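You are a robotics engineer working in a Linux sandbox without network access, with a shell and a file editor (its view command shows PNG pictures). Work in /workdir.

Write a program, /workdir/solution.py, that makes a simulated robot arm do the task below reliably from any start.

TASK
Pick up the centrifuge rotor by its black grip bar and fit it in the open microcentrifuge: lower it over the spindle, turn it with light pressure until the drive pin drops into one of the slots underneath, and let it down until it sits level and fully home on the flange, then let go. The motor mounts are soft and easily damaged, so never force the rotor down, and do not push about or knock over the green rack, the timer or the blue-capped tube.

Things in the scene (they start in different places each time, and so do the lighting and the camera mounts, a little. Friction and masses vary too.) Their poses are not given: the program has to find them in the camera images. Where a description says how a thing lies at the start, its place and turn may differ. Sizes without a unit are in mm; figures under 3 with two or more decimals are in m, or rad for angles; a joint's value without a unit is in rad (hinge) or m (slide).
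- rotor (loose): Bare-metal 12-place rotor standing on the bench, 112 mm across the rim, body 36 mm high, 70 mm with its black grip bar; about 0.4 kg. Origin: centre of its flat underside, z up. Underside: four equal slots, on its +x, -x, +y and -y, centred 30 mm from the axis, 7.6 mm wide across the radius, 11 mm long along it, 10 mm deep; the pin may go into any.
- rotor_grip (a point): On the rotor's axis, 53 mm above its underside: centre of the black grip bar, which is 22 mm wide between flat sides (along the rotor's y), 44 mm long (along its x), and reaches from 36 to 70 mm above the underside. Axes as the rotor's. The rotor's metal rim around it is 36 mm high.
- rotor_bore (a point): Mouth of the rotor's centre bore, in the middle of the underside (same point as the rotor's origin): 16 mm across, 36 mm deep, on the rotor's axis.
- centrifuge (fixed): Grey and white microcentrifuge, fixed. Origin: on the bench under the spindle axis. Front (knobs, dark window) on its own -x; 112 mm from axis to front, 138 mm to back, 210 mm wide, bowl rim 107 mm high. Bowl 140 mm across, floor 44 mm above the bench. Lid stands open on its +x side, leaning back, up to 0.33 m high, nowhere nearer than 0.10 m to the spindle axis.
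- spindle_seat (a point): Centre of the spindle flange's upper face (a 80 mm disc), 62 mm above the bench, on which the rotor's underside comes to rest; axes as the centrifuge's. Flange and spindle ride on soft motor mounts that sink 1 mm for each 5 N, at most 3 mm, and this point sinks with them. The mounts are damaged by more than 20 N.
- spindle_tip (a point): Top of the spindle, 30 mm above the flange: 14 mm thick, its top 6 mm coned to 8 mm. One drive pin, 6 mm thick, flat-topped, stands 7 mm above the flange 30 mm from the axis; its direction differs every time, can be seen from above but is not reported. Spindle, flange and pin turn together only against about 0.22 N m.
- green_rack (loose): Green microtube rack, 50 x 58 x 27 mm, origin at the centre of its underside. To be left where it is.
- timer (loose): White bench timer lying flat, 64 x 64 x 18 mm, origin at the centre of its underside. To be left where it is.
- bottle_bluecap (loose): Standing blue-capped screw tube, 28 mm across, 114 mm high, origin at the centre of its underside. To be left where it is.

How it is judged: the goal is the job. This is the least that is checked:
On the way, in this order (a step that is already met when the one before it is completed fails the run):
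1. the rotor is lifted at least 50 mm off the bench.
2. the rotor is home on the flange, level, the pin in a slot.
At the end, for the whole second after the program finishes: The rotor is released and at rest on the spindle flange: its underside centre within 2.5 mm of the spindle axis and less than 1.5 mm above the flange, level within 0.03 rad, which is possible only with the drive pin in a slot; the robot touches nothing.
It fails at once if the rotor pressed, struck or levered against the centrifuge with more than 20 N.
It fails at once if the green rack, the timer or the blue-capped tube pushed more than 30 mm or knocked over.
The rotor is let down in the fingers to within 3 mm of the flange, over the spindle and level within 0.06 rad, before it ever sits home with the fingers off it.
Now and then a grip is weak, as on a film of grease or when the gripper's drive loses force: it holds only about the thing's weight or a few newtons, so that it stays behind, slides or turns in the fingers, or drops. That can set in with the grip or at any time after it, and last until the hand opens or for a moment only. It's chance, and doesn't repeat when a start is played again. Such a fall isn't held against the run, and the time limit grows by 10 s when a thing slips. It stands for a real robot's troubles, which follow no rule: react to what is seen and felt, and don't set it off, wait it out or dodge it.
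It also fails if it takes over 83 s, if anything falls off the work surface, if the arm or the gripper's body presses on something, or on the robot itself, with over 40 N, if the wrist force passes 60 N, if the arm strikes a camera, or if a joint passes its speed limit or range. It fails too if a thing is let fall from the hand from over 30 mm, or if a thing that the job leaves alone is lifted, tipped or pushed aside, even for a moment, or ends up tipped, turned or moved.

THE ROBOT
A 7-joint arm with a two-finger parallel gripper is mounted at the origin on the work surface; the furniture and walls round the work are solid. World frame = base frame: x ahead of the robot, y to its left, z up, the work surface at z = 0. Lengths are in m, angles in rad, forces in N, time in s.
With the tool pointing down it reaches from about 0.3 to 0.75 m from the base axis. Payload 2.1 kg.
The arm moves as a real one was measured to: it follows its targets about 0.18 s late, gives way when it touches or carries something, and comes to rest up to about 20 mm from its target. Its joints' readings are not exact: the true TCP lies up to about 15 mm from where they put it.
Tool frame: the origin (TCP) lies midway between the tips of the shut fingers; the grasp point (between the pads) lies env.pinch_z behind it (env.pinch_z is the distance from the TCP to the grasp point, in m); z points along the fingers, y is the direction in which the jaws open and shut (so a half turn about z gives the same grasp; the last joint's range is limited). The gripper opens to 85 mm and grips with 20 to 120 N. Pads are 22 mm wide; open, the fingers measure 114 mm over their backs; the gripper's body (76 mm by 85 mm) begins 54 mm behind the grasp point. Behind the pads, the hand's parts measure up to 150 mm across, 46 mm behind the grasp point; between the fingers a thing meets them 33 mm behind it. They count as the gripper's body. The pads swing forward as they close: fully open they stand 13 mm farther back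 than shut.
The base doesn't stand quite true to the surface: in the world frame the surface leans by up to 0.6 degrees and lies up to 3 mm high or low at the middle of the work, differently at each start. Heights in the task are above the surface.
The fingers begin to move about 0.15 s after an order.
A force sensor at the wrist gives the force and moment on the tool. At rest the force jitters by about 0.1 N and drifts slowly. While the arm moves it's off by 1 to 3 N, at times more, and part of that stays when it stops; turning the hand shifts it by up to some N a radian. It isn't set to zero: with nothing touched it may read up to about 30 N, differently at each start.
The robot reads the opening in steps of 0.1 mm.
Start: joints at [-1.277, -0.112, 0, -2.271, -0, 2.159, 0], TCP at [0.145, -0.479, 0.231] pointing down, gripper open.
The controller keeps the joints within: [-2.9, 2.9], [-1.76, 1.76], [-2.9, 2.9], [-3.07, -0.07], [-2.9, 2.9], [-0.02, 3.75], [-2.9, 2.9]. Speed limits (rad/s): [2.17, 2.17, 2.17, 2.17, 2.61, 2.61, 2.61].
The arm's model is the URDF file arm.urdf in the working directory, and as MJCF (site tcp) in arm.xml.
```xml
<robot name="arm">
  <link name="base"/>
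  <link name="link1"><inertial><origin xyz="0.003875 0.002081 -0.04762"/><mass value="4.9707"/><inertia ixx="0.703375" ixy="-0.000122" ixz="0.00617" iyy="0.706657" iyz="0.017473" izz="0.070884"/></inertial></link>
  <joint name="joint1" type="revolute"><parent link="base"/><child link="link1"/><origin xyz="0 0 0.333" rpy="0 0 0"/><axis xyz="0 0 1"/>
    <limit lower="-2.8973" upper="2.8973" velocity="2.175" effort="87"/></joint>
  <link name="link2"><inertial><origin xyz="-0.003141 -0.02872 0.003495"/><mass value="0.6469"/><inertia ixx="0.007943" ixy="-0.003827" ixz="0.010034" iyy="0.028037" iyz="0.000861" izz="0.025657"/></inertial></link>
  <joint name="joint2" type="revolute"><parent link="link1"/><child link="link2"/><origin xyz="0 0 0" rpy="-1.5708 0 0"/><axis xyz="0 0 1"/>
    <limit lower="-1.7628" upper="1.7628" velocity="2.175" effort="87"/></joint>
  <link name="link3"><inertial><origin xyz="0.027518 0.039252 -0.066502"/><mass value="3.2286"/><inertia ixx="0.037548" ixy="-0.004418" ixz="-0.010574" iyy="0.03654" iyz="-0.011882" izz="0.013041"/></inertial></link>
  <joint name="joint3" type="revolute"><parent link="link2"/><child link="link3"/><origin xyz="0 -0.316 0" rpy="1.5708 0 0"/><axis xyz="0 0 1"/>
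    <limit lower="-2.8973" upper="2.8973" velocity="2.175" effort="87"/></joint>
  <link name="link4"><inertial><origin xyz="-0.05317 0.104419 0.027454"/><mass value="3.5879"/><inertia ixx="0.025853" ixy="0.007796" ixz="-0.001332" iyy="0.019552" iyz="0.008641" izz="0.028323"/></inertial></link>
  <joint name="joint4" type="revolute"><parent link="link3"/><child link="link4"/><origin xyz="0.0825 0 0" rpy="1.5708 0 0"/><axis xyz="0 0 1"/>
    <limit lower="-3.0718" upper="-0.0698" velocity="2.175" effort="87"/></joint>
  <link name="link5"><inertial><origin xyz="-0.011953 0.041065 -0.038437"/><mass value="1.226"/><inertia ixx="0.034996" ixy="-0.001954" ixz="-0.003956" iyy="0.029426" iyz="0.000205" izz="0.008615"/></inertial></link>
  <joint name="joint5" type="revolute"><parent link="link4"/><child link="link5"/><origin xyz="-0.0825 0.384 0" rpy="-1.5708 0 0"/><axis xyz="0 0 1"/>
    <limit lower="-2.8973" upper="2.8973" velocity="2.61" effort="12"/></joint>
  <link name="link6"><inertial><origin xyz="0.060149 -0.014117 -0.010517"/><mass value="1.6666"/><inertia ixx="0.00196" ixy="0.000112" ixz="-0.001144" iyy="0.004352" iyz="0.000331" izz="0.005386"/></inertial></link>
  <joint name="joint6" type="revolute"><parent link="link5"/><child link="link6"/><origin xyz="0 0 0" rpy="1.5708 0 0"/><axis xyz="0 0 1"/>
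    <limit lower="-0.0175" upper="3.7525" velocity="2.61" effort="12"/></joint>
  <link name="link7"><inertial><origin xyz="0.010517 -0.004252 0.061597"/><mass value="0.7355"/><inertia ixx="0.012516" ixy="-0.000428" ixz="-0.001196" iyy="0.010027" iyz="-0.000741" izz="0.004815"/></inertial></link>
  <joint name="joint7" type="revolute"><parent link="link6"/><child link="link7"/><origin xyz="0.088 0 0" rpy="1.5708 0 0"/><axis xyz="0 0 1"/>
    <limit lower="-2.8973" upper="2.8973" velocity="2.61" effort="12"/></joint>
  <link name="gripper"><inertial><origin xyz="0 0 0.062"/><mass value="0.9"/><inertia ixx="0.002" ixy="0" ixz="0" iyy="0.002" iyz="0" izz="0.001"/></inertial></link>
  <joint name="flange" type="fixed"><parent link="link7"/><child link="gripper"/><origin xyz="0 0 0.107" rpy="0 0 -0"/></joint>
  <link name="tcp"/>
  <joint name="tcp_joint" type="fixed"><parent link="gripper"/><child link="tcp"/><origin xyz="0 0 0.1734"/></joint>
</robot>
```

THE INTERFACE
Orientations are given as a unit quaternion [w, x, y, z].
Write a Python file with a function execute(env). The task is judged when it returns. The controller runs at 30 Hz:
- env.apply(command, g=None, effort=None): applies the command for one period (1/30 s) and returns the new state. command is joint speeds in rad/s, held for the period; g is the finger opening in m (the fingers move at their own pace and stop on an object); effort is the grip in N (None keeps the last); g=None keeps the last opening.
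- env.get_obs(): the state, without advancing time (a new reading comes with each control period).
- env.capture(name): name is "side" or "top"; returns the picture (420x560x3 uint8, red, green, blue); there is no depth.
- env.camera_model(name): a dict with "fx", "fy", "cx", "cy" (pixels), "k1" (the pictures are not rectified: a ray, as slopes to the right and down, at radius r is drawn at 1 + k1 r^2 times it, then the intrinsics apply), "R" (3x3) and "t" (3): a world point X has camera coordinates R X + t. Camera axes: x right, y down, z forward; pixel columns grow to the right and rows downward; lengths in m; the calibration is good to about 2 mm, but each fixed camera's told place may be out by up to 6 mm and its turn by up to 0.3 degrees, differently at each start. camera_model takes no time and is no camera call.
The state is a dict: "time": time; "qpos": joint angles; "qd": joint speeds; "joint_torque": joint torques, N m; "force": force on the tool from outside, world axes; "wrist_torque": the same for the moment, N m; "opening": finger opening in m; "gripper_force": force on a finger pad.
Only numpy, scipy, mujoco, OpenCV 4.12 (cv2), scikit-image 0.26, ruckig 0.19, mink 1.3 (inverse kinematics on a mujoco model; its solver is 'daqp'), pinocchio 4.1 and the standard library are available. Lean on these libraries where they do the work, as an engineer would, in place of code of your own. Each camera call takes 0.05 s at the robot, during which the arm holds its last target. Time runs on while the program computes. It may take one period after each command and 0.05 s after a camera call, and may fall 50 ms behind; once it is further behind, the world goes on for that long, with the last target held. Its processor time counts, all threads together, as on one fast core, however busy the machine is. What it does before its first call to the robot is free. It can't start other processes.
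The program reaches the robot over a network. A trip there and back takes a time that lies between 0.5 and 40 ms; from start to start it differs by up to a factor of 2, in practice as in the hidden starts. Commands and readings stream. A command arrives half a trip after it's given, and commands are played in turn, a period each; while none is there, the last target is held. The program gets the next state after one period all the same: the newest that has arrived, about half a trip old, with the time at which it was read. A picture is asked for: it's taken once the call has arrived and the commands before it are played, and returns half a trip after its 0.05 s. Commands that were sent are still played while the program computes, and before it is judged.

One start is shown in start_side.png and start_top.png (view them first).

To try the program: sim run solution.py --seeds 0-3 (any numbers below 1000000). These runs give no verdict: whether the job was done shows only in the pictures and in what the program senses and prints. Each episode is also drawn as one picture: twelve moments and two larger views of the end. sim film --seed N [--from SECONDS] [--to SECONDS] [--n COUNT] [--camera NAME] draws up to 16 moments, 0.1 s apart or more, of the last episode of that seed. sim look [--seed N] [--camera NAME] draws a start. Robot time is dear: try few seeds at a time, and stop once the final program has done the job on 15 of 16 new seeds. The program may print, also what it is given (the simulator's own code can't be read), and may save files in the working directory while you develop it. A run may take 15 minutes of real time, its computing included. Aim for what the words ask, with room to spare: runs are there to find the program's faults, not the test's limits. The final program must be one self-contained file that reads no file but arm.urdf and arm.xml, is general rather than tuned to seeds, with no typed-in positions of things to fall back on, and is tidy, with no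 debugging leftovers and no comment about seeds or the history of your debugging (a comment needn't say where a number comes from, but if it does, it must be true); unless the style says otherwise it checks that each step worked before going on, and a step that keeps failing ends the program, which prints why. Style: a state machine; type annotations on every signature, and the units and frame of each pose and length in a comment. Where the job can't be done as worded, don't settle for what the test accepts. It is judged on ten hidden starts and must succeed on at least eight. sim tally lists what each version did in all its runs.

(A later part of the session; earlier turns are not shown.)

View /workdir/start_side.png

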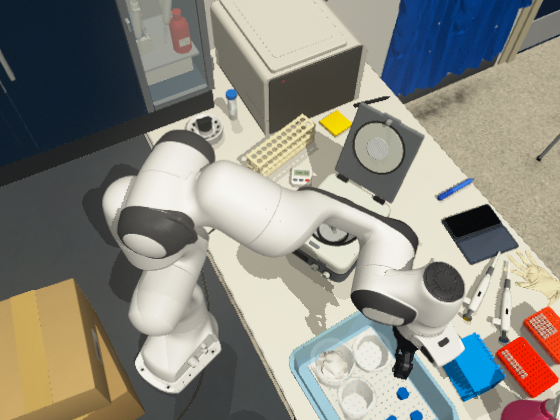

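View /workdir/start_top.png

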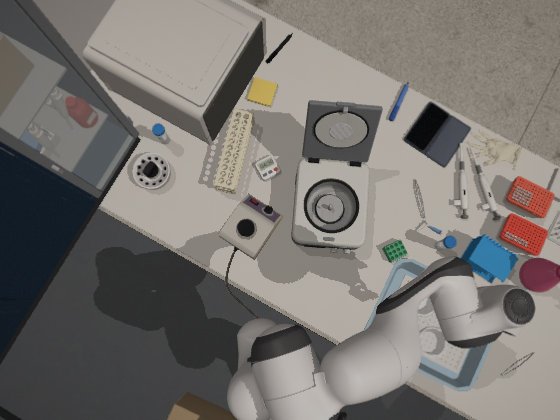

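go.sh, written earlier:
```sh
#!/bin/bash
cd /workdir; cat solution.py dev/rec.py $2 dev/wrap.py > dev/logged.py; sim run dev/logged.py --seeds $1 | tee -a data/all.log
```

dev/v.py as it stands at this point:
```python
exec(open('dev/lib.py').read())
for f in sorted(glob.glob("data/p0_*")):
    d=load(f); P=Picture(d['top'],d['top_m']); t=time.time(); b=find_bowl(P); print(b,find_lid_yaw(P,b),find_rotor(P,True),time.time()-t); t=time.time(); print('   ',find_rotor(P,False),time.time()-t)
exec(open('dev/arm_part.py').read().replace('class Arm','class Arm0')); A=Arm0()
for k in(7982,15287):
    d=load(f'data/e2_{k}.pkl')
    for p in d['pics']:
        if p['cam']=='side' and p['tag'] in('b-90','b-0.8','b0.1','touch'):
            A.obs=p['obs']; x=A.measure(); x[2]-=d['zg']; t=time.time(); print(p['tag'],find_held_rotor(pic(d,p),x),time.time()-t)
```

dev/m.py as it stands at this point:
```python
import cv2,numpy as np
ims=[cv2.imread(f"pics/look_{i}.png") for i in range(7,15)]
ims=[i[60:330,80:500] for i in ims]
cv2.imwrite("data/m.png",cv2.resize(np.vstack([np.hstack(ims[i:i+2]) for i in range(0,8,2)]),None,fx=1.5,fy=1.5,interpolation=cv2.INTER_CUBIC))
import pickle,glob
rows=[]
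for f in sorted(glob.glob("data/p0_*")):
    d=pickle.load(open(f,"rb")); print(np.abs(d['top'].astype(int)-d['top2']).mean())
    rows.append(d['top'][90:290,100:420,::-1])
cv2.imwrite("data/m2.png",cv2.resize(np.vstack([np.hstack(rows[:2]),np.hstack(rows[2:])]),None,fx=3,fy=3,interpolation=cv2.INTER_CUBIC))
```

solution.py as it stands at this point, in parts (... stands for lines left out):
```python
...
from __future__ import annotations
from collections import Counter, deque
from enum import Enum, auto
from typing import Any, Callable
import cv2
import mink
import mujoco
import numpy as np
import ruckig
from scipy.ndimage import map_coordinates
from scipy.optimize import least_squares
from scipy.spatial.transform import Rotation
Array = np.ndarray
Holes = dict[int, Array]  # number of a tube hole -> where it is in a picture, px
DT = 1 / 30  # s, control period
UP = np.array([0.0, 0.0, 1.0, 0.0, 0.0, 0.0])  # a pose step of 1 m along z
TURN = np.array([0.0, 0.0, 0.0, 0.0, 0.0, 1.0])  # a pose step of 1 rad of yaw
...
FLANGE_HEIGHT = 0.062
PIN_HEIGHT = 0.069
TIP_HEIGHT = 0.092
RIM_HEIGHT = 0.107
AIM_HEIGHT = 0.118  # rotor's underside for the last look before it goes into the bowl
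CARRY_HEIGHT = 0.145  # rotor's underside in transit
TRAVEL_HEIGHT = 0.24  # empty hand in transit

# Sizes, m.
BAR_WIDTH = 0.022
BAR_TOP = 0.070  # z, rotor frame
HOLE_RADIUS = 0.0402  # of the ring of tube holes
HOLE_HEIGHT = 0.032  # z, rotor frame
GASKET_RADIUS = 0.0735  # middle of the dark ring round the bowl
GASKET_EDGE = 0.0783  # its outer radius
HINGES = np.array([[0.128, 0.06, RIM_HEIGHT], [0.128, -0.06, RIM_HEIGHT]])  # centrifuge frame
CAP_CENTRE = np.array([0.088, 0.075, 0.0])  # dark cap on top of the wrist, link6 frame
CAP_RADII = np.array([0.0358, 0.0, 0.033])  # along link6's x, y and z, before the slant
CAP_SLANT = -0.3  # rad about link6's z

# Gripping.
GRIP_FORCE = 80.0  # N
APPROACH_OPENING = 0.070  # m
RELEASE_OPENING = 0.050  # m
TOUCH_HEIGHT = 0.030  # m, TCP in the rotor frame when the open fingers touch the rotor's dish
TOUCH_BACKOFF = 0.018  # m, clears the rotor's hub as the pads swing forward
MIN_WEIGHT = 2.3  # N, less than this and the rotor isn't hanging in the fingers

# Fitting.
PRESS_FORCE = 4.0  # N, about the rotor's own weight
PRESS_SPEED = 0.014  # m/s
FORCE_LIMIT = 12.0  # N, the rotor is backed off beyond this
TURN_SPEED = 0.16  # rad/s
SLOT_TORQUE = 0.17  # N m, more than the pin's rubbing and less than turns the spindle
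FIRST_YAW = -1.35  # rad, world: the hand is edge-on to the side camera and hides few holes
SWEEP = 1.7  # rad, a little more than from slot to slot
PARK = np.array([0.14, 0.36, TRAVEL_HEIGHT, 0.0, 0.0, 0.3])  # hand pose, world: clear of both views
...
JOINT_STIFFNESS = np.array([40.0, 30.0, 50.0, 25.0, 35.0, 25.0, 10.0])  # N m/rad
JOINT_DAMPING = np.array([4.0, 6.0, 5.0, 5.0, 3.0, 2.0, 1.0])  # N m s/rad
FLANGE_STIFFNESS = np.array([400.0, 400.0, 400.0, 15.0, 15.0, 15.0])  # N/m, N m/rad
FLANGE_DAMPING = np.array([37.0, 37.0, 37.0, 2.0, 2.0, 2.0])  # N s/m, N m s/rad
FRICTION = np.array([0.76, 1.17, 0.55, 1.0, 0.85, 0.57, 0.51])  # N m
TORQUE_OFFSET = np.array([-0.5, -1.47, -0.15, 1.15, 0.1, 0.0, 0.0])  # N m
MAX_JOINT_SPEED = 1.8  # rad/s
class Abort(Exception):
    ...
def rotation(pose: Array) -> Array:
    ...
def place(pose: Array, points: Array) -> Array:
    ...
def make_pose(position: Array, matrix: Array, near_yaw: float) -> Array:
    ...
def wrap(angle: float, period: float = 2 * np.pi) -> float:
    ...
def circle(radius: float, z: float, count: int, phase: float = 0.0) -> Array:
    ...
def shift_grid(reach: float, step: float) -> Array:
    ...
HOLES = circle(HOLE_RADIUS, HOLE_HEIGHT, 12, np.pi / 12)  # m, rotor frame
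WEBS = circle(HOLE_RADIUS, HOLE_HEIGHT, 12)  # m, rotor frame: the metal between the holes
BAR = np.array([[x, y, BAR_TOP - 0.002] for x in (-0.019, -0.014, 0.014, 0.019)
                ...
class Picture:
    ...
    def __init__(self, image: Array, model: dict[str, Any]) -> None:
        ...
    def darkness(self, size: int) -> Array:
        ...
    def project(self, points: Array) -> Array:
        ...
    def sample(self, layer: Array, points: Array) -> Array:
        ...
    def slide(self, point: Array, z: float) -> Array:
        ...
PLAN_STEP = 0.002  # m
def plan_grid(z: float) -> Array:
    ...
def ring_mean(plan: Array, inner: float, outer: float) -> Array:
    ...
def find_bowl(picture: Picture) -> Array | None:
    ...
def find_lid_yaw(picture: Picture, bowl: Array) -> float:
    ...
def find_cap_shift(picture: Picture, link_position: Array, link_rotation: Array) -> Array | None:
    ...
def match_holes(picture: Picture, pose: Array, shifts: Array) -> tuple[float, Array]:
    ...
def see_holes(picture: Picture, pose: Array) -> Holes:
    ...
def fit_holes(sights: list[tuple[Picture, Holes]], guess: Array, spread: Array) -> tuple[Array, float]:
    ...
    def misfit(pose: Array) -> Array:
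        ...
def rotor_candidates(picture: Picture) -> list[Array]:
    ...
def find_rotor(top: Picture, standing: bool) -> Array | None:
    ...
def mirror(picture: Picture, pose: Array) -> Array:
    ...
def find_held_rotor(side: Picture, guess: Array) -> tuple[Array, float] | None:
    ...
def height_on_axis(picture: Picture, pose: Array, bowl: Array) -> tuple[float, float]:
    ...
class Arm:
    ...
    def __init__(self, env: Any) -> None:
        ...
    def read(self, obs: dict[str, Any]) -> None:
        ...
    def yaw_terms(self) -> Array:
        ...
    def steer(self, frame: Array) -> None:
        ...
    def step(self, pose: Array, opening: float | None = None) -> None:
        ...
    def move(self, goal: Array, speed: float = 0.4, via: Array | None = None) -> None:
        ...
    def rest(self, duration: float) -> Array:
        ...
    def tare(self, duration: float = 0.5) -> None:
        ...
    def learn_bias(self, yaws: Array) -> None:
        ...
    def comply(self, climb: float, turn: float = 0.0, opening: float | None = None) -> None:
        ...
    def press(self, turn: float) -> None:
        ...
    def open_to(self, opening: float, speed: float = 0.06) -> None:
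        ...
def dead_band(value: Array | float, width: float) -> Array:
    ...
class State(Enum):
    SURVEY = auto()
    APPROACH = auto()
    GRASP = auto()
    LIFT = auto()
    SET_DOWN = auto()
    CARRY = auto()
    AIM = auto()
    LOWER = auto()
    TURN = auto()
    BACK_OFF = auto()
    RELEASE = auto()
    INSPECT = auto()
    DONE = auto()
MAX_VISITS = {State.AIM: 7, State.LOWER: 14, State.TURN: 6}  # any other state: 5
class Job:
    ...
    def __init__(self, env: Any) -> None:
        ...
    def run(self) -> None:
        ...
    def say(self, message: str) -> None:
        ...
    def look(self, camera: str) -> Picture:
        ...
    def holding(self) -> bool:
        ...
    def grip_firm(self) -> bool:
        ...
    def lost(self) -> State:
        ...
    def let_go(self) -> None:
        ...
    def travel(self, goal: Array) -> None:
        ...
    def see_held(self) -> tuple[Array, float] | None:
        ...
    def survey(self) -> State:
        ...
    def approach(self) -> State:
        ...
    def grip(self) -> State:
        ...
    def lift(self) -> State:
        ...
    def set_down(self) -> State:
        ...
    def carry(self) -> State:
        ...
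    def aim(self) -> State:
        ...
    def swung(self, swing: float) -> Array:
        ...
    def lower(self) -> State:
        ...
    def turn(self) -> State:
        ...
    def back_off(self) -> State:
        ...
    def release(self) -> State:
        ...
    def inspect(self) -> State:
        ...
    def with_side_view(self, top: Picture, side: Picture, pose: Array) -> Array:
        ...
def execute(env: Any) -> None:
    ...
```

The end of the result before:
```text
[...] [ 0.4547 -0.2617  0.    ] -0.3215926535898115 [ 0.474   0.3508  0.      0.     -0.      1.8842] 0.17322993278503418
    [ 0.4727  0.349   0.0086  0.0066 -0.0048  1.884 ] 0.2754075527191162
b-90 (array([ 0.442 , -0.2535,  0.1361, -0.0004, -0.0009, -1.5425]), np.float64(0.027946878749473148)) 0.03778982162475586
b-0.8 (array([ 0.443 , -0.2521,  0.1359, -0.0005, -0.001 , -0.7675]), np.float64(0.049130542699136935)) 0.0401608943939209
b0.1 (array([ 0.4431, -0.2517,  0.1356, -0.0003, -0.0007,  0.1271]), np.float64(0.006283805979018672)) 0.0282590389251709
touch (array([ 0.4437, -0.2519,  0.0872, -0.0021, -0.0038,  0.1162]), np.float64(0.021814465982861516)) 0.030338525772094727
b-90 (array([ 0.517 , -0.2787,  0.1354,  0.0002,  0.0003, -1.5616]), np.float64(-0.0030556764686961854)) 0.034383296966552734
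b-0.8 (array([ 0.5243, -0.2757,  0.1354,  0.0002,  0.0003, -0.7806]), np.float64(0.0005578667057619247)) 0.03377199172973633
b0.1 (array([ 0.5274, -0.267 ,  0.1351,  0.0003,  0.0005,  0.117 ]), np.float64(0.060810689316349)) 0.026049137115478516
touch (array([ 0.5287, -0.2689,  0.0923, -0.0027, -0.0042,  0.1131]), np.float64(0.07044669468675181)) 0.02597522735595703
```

```bash
cd /workdir; time dev/go.sh 0-3
```

```text
seed 0: ran (42.86 s, 0.5 s of it while the program computed)
  peaks (forces smoothed over 0.04 s; joint_speed as a share of its limit): {'wrist_N': 6.71, 'joint_speed': 0.64}
  printed:
      0.0 s  SURVEY
      5.5 s  APPROACH
     10.2 s  GRASP
     15.7 s  LIFT
     16.6 s  weight 3.2 N
     17.6 s  CARRY
     20.1 s  AIM
     20.4 s  off the spindle by [-4.1  3.7] mm, swung 0.028 rad
     21.7 s  off the spindle by [ 0.6 -0.2] mm, swung 0.021 rad
     22.3 s  LOWER
     26.9 s  rests at 65.2 mm (by the arm 64.7), swung 0.025
     26.9 s  TURN
     34.8 s  LOWER
     35.6 s  rests at 61.2 mm (by the arm 58.8), swung 0.019
     35.6 s  RELEASE
     37.3 s  INSPECT
     41.3 s  rotor 1.2 mm from the spindle, 59.0 mm high, leaning 0.010 rad
     41.3 s  done
    top_shift [0.003 0.    0.   ] bench 0.0007489115758907566 lid -0.3215926535898115 bowl [ 0.4547 -0.2617  0.    ] [ 0.44326855 -0.25819328  0.        ]
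    saved data/r_7982.pkl
seed 1: ran (35.31 s, 0.51 s of it while the program computed)
  peaks (forces smoothed over 0.04 s; joint_speed as a share of its limit): {'wrist_N': 5.26, 'joint_speed': 0.58}
  printed:
      0.0 s  SURVEY
      5.5 s  APPROACH
      9.9 s  GRASP
     15.8 s  LIFT
     16.6 s  weight 3.6 N
     17.7 s  CARRY
     20.1 s  AIM
     20.5 s  off the spindle by [-3.7  2.5] mm, swung 0.024 rad
     21.7 s  off the spindle by [ 0.5 -0.2] mm, swung 0.011 rad
     22.3 s  LOWER
     27.1 s  rests at 60.2 mm (by the arm 61.6), swung 0.021
     27.1 s  TURN
     27.7 s  LOWER
     28.2 s  rests at 60.8 mm (by the arm 61.5), swung 0.002
     28.2 s  RELEASE
     29.9 s  INSPECT
     33.8 s  rotor 0.9 mm from the spindle, 59.1 mm high, leaning 0.012 rad
     33.8 s  done
    top_shift [-0.006  0.006  0.   ] bench -0.0041052180468927335 lid 0.218407346410185 bowl [ 0.5264 -0.2703  0.    ] [ 0.52897747 -0.2845324   0.        ]
    saved data/r_15287.pkl
seed 2: ran (41.89 s, 0.56 s of it while the program computed)
  peaks (forces smoothed over 0.04 s; joint_speed as a share of its limit): {'wrist_N': 5.65, 'joint_speed': 0.52}
  printed:
      0.0 s  SURVEY
      5.5 s  APPROACH
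     10.1 s  GRASP
     15.6 s  SET_DOWN
     15.6 s  the grip is poor
     16.6 s  GRASP
     21.3 s  LIFT
     22.1 s  weight 3.8 N
     23.2 s  CARRY
     25.7 s  AIM
     26.1 s  off the spindle by [1.5 1.2] mm, swung -0.008 rad
     27.3 s  off the spindle by [ 0.2 -0.5] mm, swung -0.009 rad
     27.9 s  LOWER
     33.0 s  rests at 64.0 mm (by the arm 59.2), swung -0.007
     33.0 s  TURN
     33.8 s  LOWER
     34.6 s  rests at 58.4 mm (by the arm 53.0), swung -0.007
     34.6 s  RELEASE
     36.3 s  INSPECT
     40.3 s  rotor 0.3 mm from the spindle, 59.1 mm high, leaning 0.008 rad
     40.3 s  done
    top_shift [0.003 0.002 0.   ] bench -0.0007839299371447707 lid -0.3215926535898115 bowl [ 0.4457 -0.2659  0.    ] [ 0.44601138 -0.25935718  0.        ]
    saved data/r_5436.pkl
seed 3: ran (44.51 s, 0.55 s of it while the program computed)
  peaks (forces smoothed over 0.04 s; joint_speed as a share of its limit): {'wrist_N': 6.47, 'joint_speed': 0.58}
  printed:
      0.0 s  SURVEY
      5.5 s  APPROACH
     10.1 s  GRASP
     16.2 s  LIFT
     17.0 s  weight 4.7 N
     18.1 s  CARRY
     20.6 s  AIM
     21.0 s  off the spindle by [-1.7 -2.9] mm, swung -0.026 rad
     22.3 s  off the spindle by [ 0.2 -0.3] mm, swung -0.033 rad
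     22.9 s  LOWER
     27.4 s  rests at 67.2 mm (by the arm 66.9), swung -0.018
     27.4 s  TURN
     36.5 s  LOWER
     37.3 s  rests at 59.7 mm (by the arm 61.0), swung -0.026
     37.3 s  RELEASE
     39.0 s  INSPECT
     43.0 s  rotor 1.1 mm from the spindle, 58.6 mm high, leaning 0.015 rad
     43.0 s  done
    top_shift [-0.002 -0.004  0.   ] bench -0.006304148225553724 lid -0.021592653589813438 bowl [ 0.5368 -0.2923  0.    ] [ 0.53665399 -0.29173577  0.        ]
    saved data/r_14699.pkl
seed 0 drawn, picture: /workdir/pics/film_12_0.png
seed 1 drawn, picture: /workdir/pics/film_12_1.png
seed 2 drawn, picture: /workdir/pics/film_12_2.png
seed 3 drawn, picture: /workdir/pics/film_12_3.png
4 run

real	1m16.602s
user	0m0.036s
sys	0m0.018s
```

```bash
cd /workdir; python3 - <<'E'
exec(open('dev/lib.py').read())
logplot(load(7982),'data/m.png',10,39); logplot(load(15287),'data/m2.png',20,31)
E
```

View /workdir/data/m.png

View /workdir/data/m2.png

View /workdir/pics/film_12_1.png

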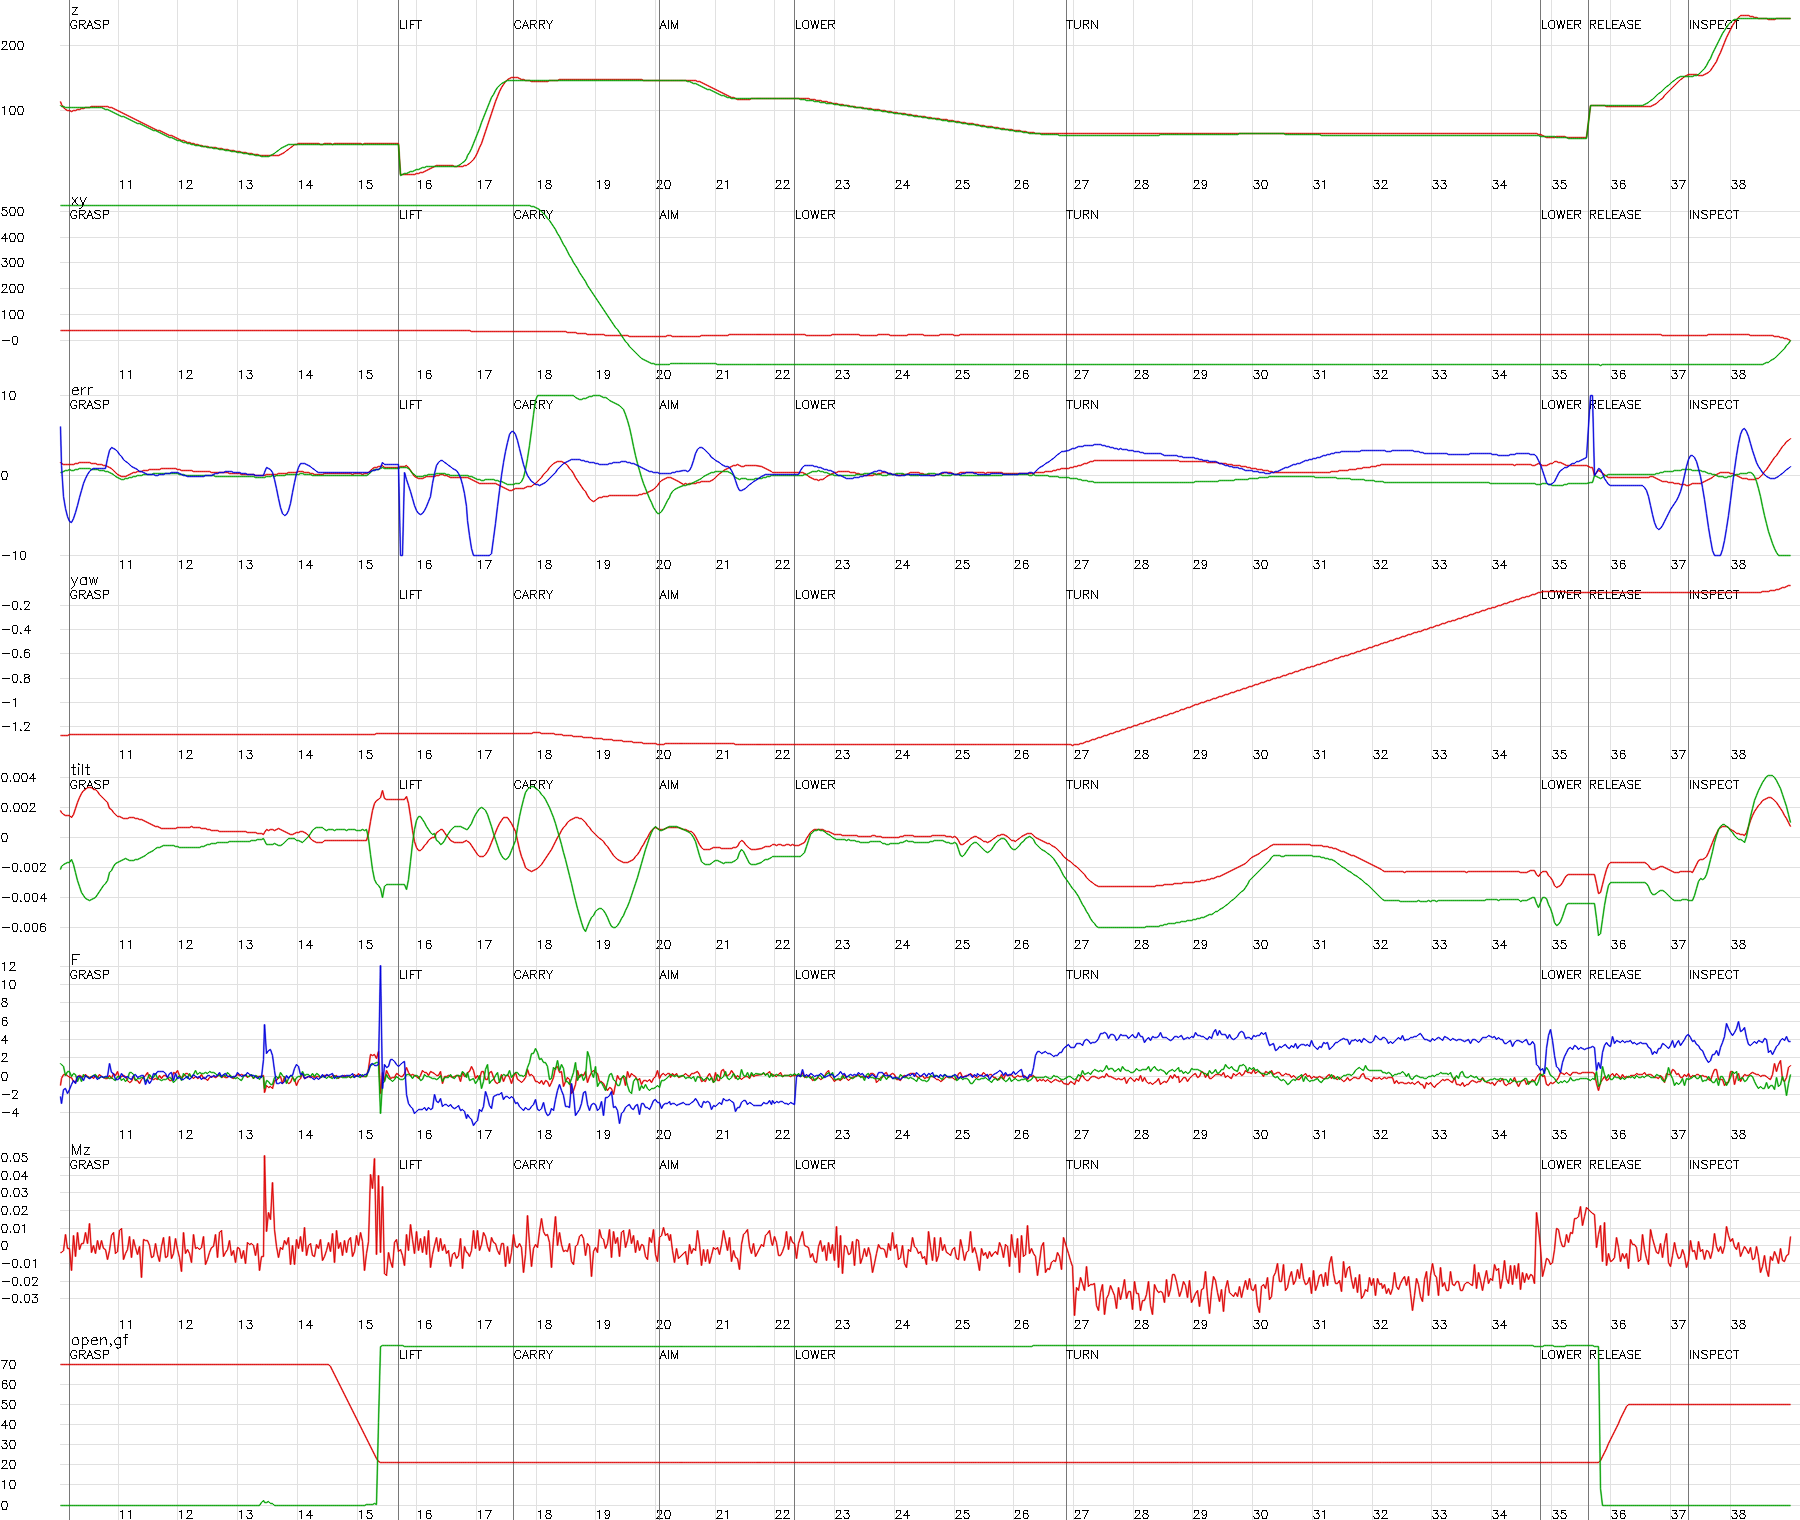

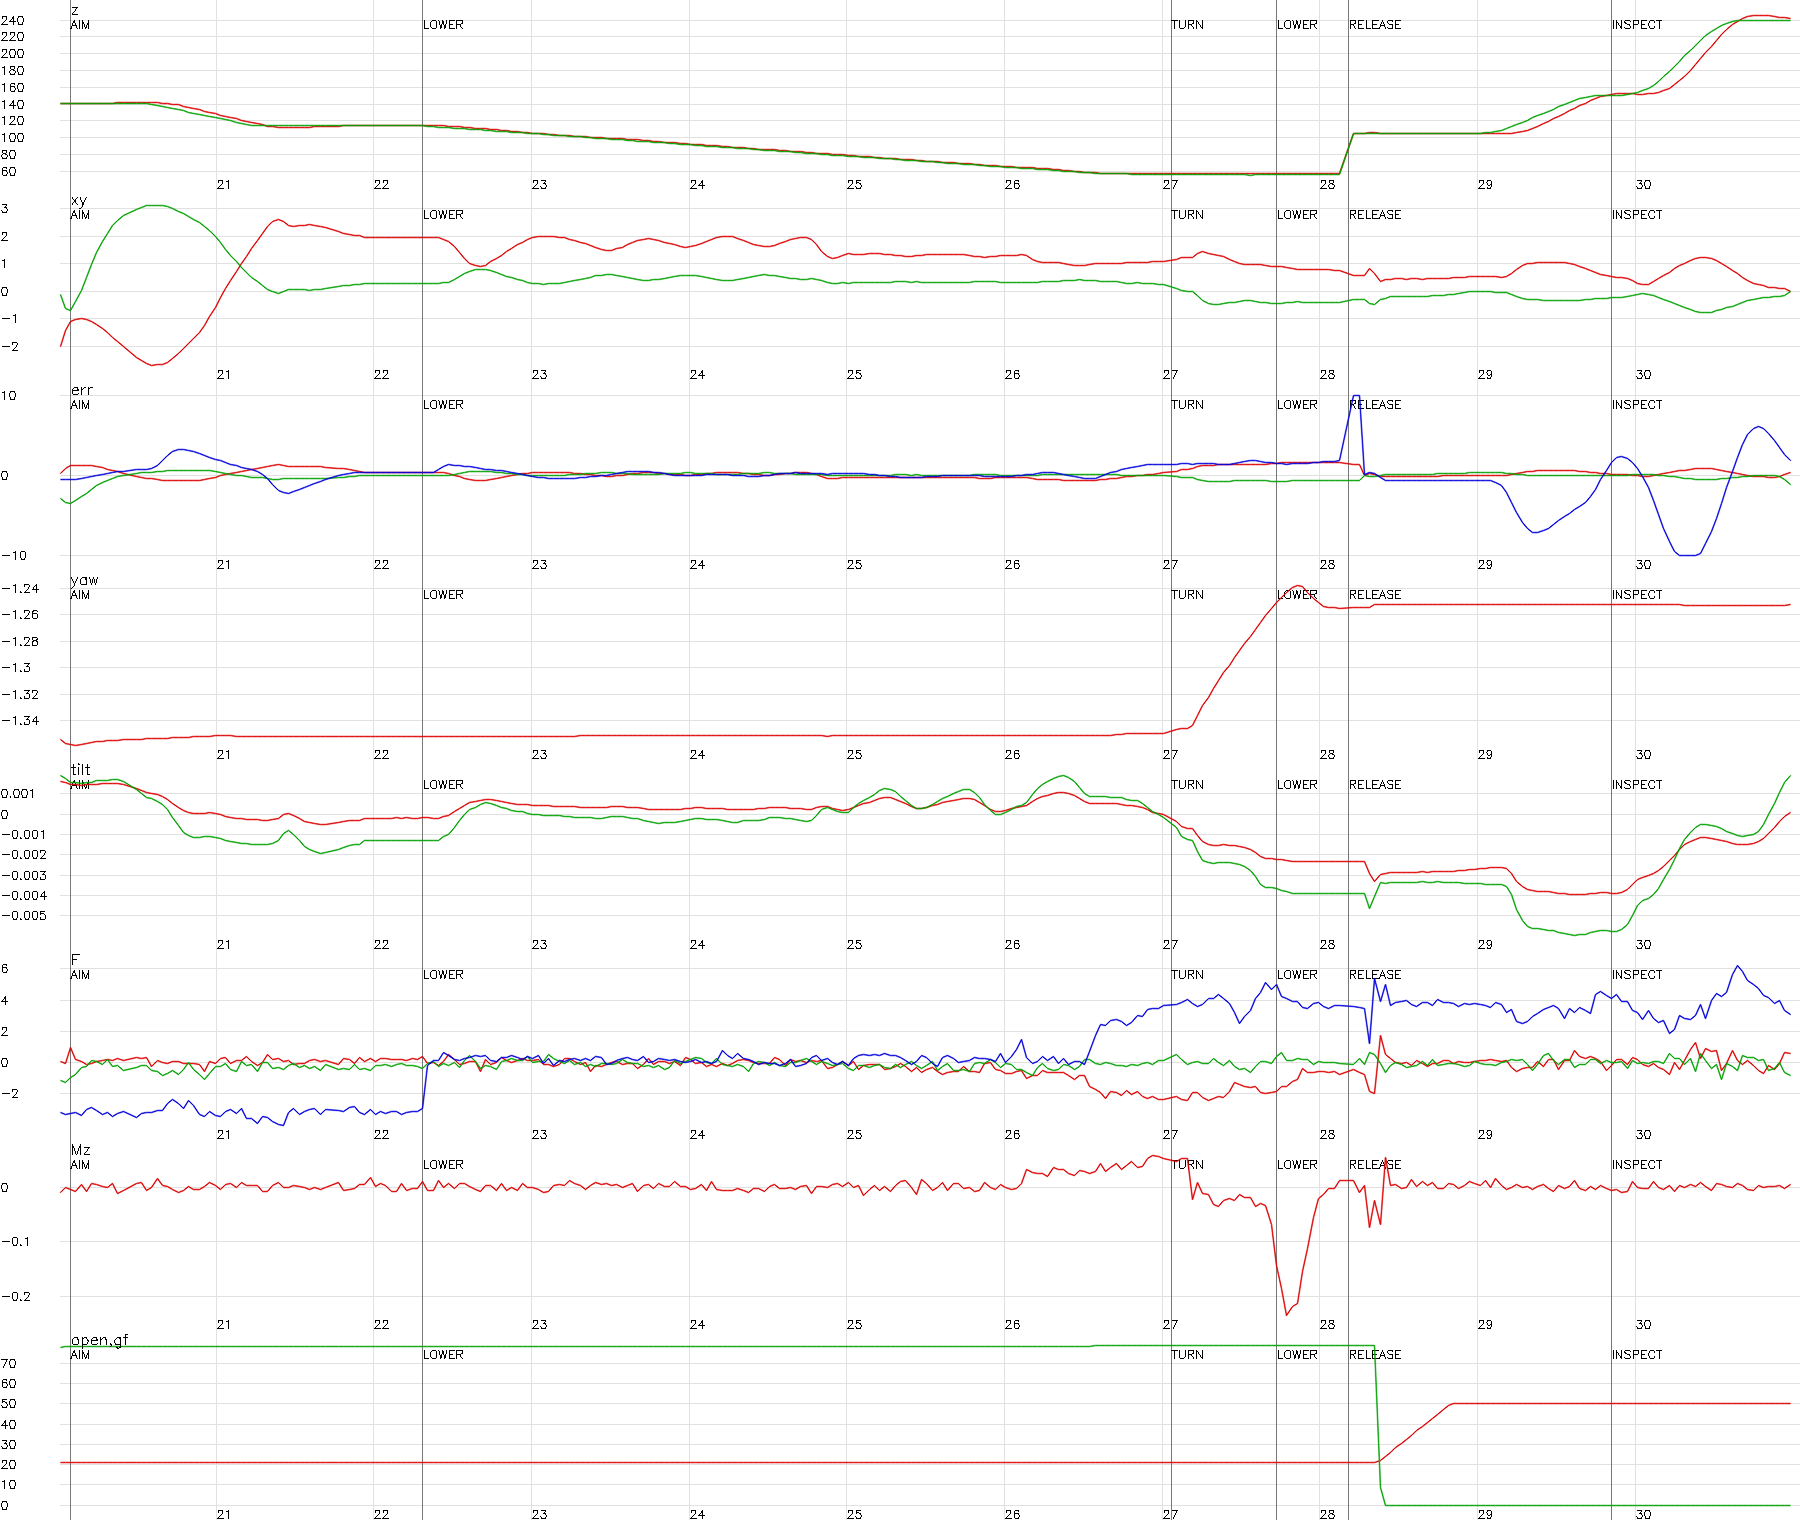

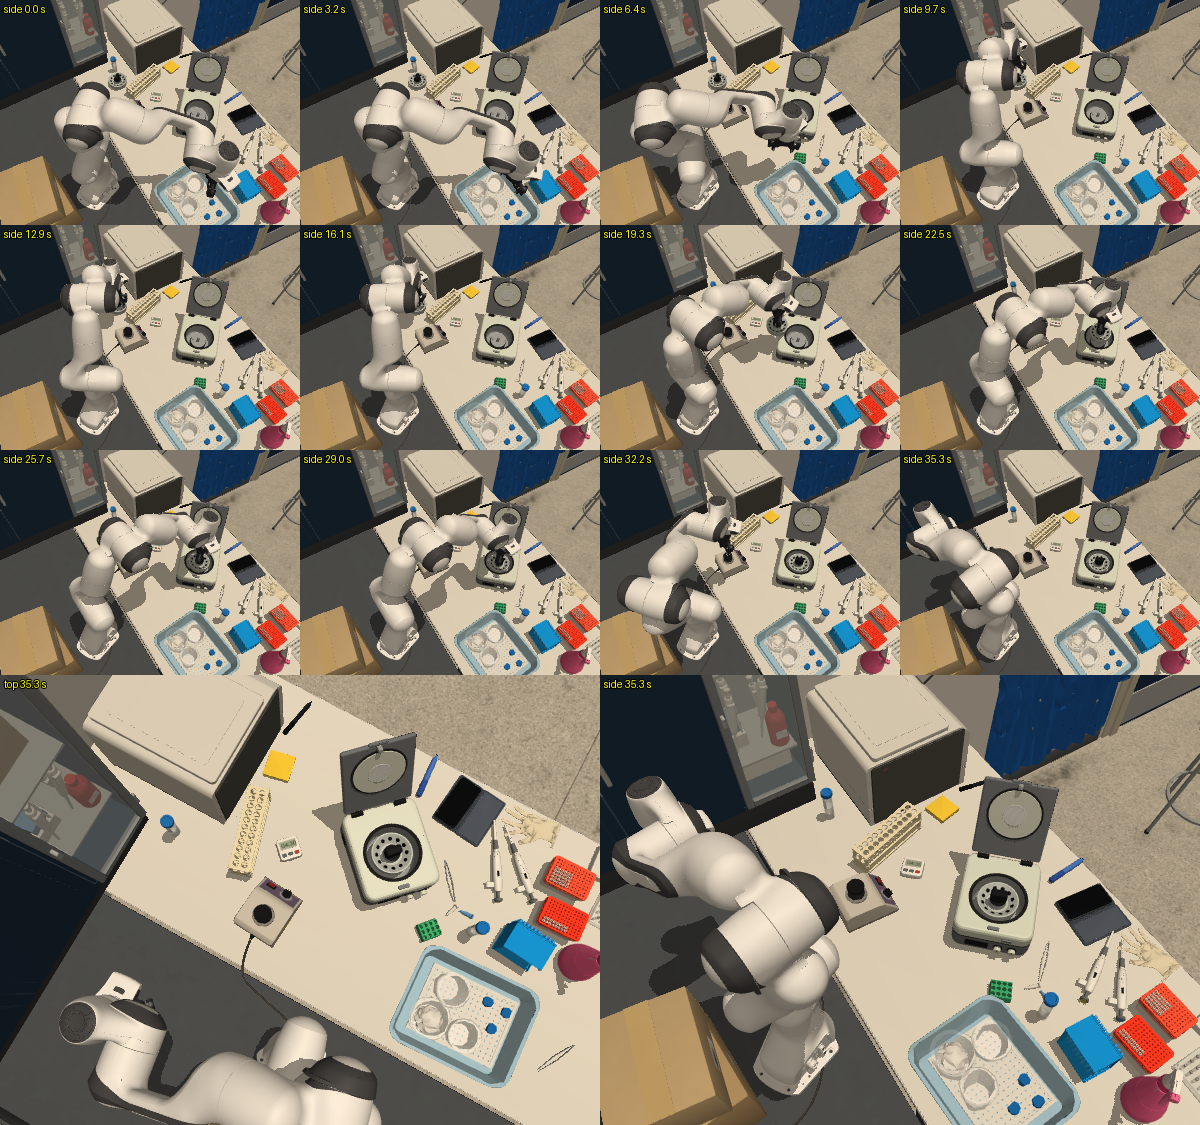

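```bash
cd /workdir; sed -i 's/^HOLE_HEIGHT = 0.032/HOLE_HEIGHT = 0.030/; s/^TOUCH_BACKOFF = 0.018/TOUCH_BACKOFF = 0.019/' solution.py; dev/go.sh 4-11 | grep -v -E '  [A-Z_]+$|drawn'
```

```text
seed 4: ran (39.13 s, 0.57 s of it while the program computed)
  peaks (forces smoothed over 0.04 s; joint_speed as a share of its limit): {'wrist_N': 6.39, 'joint_speed': 0.62}
  printed:
     16.7 s  weight 4.9 N
     20.5 s  off the spindle by [-7.6  9.7] mm, swung 0.017 rad
     21.8 s  off the spindle by [ 1.2 -0.5] mm, swung 0.015 rad
     26.6 s  rests at 68.6 mm (by the arm 68.8), swung 0.012
     32.2 s  rests at 62.4 mm (by the arm 63.2), swung 0.009
     37.6 s  rotor 0.7 mm from the spindle, 60.1 mm high, leaning 0.007 rad
     37.6 s  done
    top_shift [-0.006 -0.002  0.   ] bench 0.0050226966880762905 lid -0.3215926535898115 bowl [ 0.5018 -0.2069  0.    ] [ 0.50528991 -0.20842097  0.        ]
    saved data/r_14464.pkl
seed 5: ran (34.83 s, 0.51 s of it while the program computed)
  peaks (forces smoothed over 0.04 s; joint_speed as a share of its limit): {'wrist_N': 6.24, 'joint_speed': 0.56}
  printed:
     16.4 s  weight 3.6 N
     19.9 s  off the spindle by [-1.9  0.3] mm, swung -0.010 rad
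     21.2 s  off the spindle by [-0.1 -0.4] mm, swung -0.006 rad
     26.9 s  rests at 61.1 mm (by the arm 59.4), swung -0.027
     27.8 s  rests at 61.7 mm (by the arm 59.1), swung 0.000
     33.3 s  rotor 1.1 mm from the spindle, 60.2 mm high, leaning 0.019 rad
     33.3 s  done
    top_shift [-0.002 -0.001  0.   ] bench -0.0036644193421650484 lid -0.20159265358981227 bowl [ 0.6321 -0.1864  0.    ] [ 0.63404595 -0.18439456  0.        ]
    saved data/r_13891.pkl
seed 6: ran (37.33 s, 0.59 s of it while the program computed)
  peaks (forces smoothed over 0.04 s; joint_speed as a share of its limit): {'wrist_N': 5.21, 'joint_speed': 0.55}
  printed:
     16.5 s  weight 3.4 N
     20.1 s  off the spindle by [ 0.8 -1.4] mm, swung 0.005 rad
     21.4 s  off the spindle by [-0.3 -0.2] mm, swung 0.014 rad
     26.4 s  rests at 68.6 mm (by the arm 66.9), swung 0.003
     30.2 s  rests at 60.3 mm (by the arm 60.3), swung -0.022
     35.7 s  rotor 1.0 mm from the spindle, 61.1 mm high, leaning 0.018 rad
     35.7 s  done
    top_shift [-0.002 -0.001  0.   ] bench -0.0014430960734224917 lid -0.021592653589813438 bowl [ 0.5024 -0.2514  0.    ] [ 0.50738905 -0.24607113  0.        ]
    saved data/r_39185.pkl
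seed 7: ran (55.58 s, 0.88 s of it while the program computed)
  peaks (forces smoothed over 0.04 s; joint_speed as a share of its limit): {'wrist_N': 8.16, 'joint_speed': 0.57}
  printed:
     13.0 s  the fingers closed to 0 mm, which isn't the bar
     18.6 s  rotor 538.4 mm from the spindle, 17.6 mm high, leaning 0.006 rad
     29.4 s  weight 3.3 N
     33.0 s  can't make out the rotor in the hand
     34.2 s  can't make out the rotor in the hand
     35.4 s  can't make out the rotor in the hand
     36.6 s  can't make out the rotor in the hand
     37.9 s  off the spindle by [-5.1  3.3] mm, swung 0.006 rad
     39.2 s  off the spindle by [1.2 0.1] mm, swung 0.007 rad
     41.4 s  rests at 107.3 mm (by the arm 105.2), swung 0.023
     42.2 s  off the spindle by [9.4 2. ] mm, swung -0.010 rad
     43.0 s  off the spindle by [-1.4 -0.5] mm, swung -0.001 rad
     47.0 s  rests at 62.7 mm (by the arm 62.4), swung -0.018
     48.3 s  rests at 60.7 mm (by the arm 62.4), swung -0.026
     54.0 s  rotor 0.7 mm from the spindle, 60.6 mm high, leaning 0.014 rad
     54.0 s  done
    top_shift [-0.002  0.001  0.   ] bench -0.01834872415107837 lid -0.23159265358981207 bowl [ 0.4354 -0.2527  0.    ] [ 0.42943877 -0.25012325  0.        ]
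    saved data/r_36227.pkl
seed 8: ran (40.16 s, 0.5 s of it while the program computed)
  peaks (forces smoothed over 0.04 s; joint_speed as a share of its limit): {'wrist_N': 5.74, 'joint_speed': 0.52}
  printed:
     16.6 s  weight 3.3 N
     20.3 s  off the spindle by [-4.6  0.7] mm, swung 0.006 rad
     21.6 s  off the spindle by [ 0.2 -0.8] mm, swung -0.003 rad
     26.4 s  rests at 69.4 mm (by the arm 68.3), swung 0.011
     33.1 s  rests at 62.8 mm (by the arm 61.9), swung 0.023
     38.6 s  rotor 1.1 mm from the spindle, 60.8 mm high, leaning 0.008 rad
     38.6 s  done
    top_shift [-0.002 -0.002  0.   ] bench -0.004568096870630721 lid 0.2484073464101848 bowl [ 0.4371 -0.214   0.    ] [ 0.4367711  -0.22211391  0.        ]
    saved data/r_17750.pkl
seed 9: ran (35.14 s, 0.54 s of it while the program computed)
  peaks (forces smoothed over 0.04 s; joint_speed as a share of its limit): {'wrist_N': 6.17, 'joint_speed': 0.53}
  printed:
     16.7 s  weight 4.5 N
     20.7 s  off the spindle by [-3.3  0.1] mm, swung 0.005 rad
     22.0 s  off the spindle by [ 1.  -0.6] mm, swung 0.020 rad
     26.6 s  rests at 70.6 mm (by the arm 70.2), swung 0.014
     27.9 s  rests at 63.4 mm (by the arm 63.3), swung 0.007
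     33.6 s  rotor 0.8 mm from the spindle, 61.1 mm high, leaning 0.013 rad
     33.6 s  done
    top_shift [0.005 0.002 0.   ] bench -0.00570053592619988 lid 0.2484073464101848 bowl [ 0.478  -0.2627  0.    ] [ 0.46348363 -0.25684976  0.        ]
    saved data/r_7326.pkl
seed 10: ran (40.98 s, 0.54 s of it while the program computed)
  peaks (forces smoothed over 0.04 s; joint_speed as a share of its limit): {'wrist_N': 6.46, 'joint_speed': 0.61}
  printed:
     16.6 s  weight 4.7 N
     20.3 s  off the spindle by [-2.   4.1] mm, swung 0.036 rad
     21.6 s  off the spindle by [ 0.2 -0.4] mm, swung 0.030 rad
     26.8 s  rests at 68.7 mm (by the arm 67.1), swung 0.032
     33.8 s  rests at 62.4 mm (by the arm 60.4), swung 0.061
     39.4 s  rotor 1.0 mm from the spindle, 60.8 mm high, leaning 0.013 rad
     39.4 s  done
    top_shift [-0.001  0.001  0.   ] bench -0.0018430713805684881 lid -0.2615926535898119 bowl [ 0.5157 -0.2658  0.    ] [ 0.51308839 -0.26064318  0.        ]
    saved data/r_26538.pkl
seed 11: ran (40.18 s, 0.51 s of it while the program computed)
  peaks (forces smoothed over 0.04 s; joint_speed as a share of its limit): {'wrist_N': 5.12, 'joint_speed': 0.53}
  printed:
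     16.6 s  weight 3.4 N
     20.4 s  off the spindle by [-4.   1.4] mm, swung 0.009 rad
     21.7 s  off the spindle by [ 0.3 -0.3] mm, swung 0.009 rad
     26.4 s  rests at 69.8 mm (by the arm 69.1), swung -0.000
     33.0 s  rests at 63.1 mm (by the arm 62.9), swung 0.018
     38.6 s  rotor 1.4 mm from the spindle, 61.0 mm high, leaning 0.015 rad
     38.6 s  done
    top_shift [-0.01  -0.002  0.   ] bench -0.0012518769015598084 lid -0.23159265358981207 bowl [ 0.4545 -0.2587  0.    ] [ 0.46854723 -0.25475768  0.        ]
    saved data/r_21354.pkl
8 run
```

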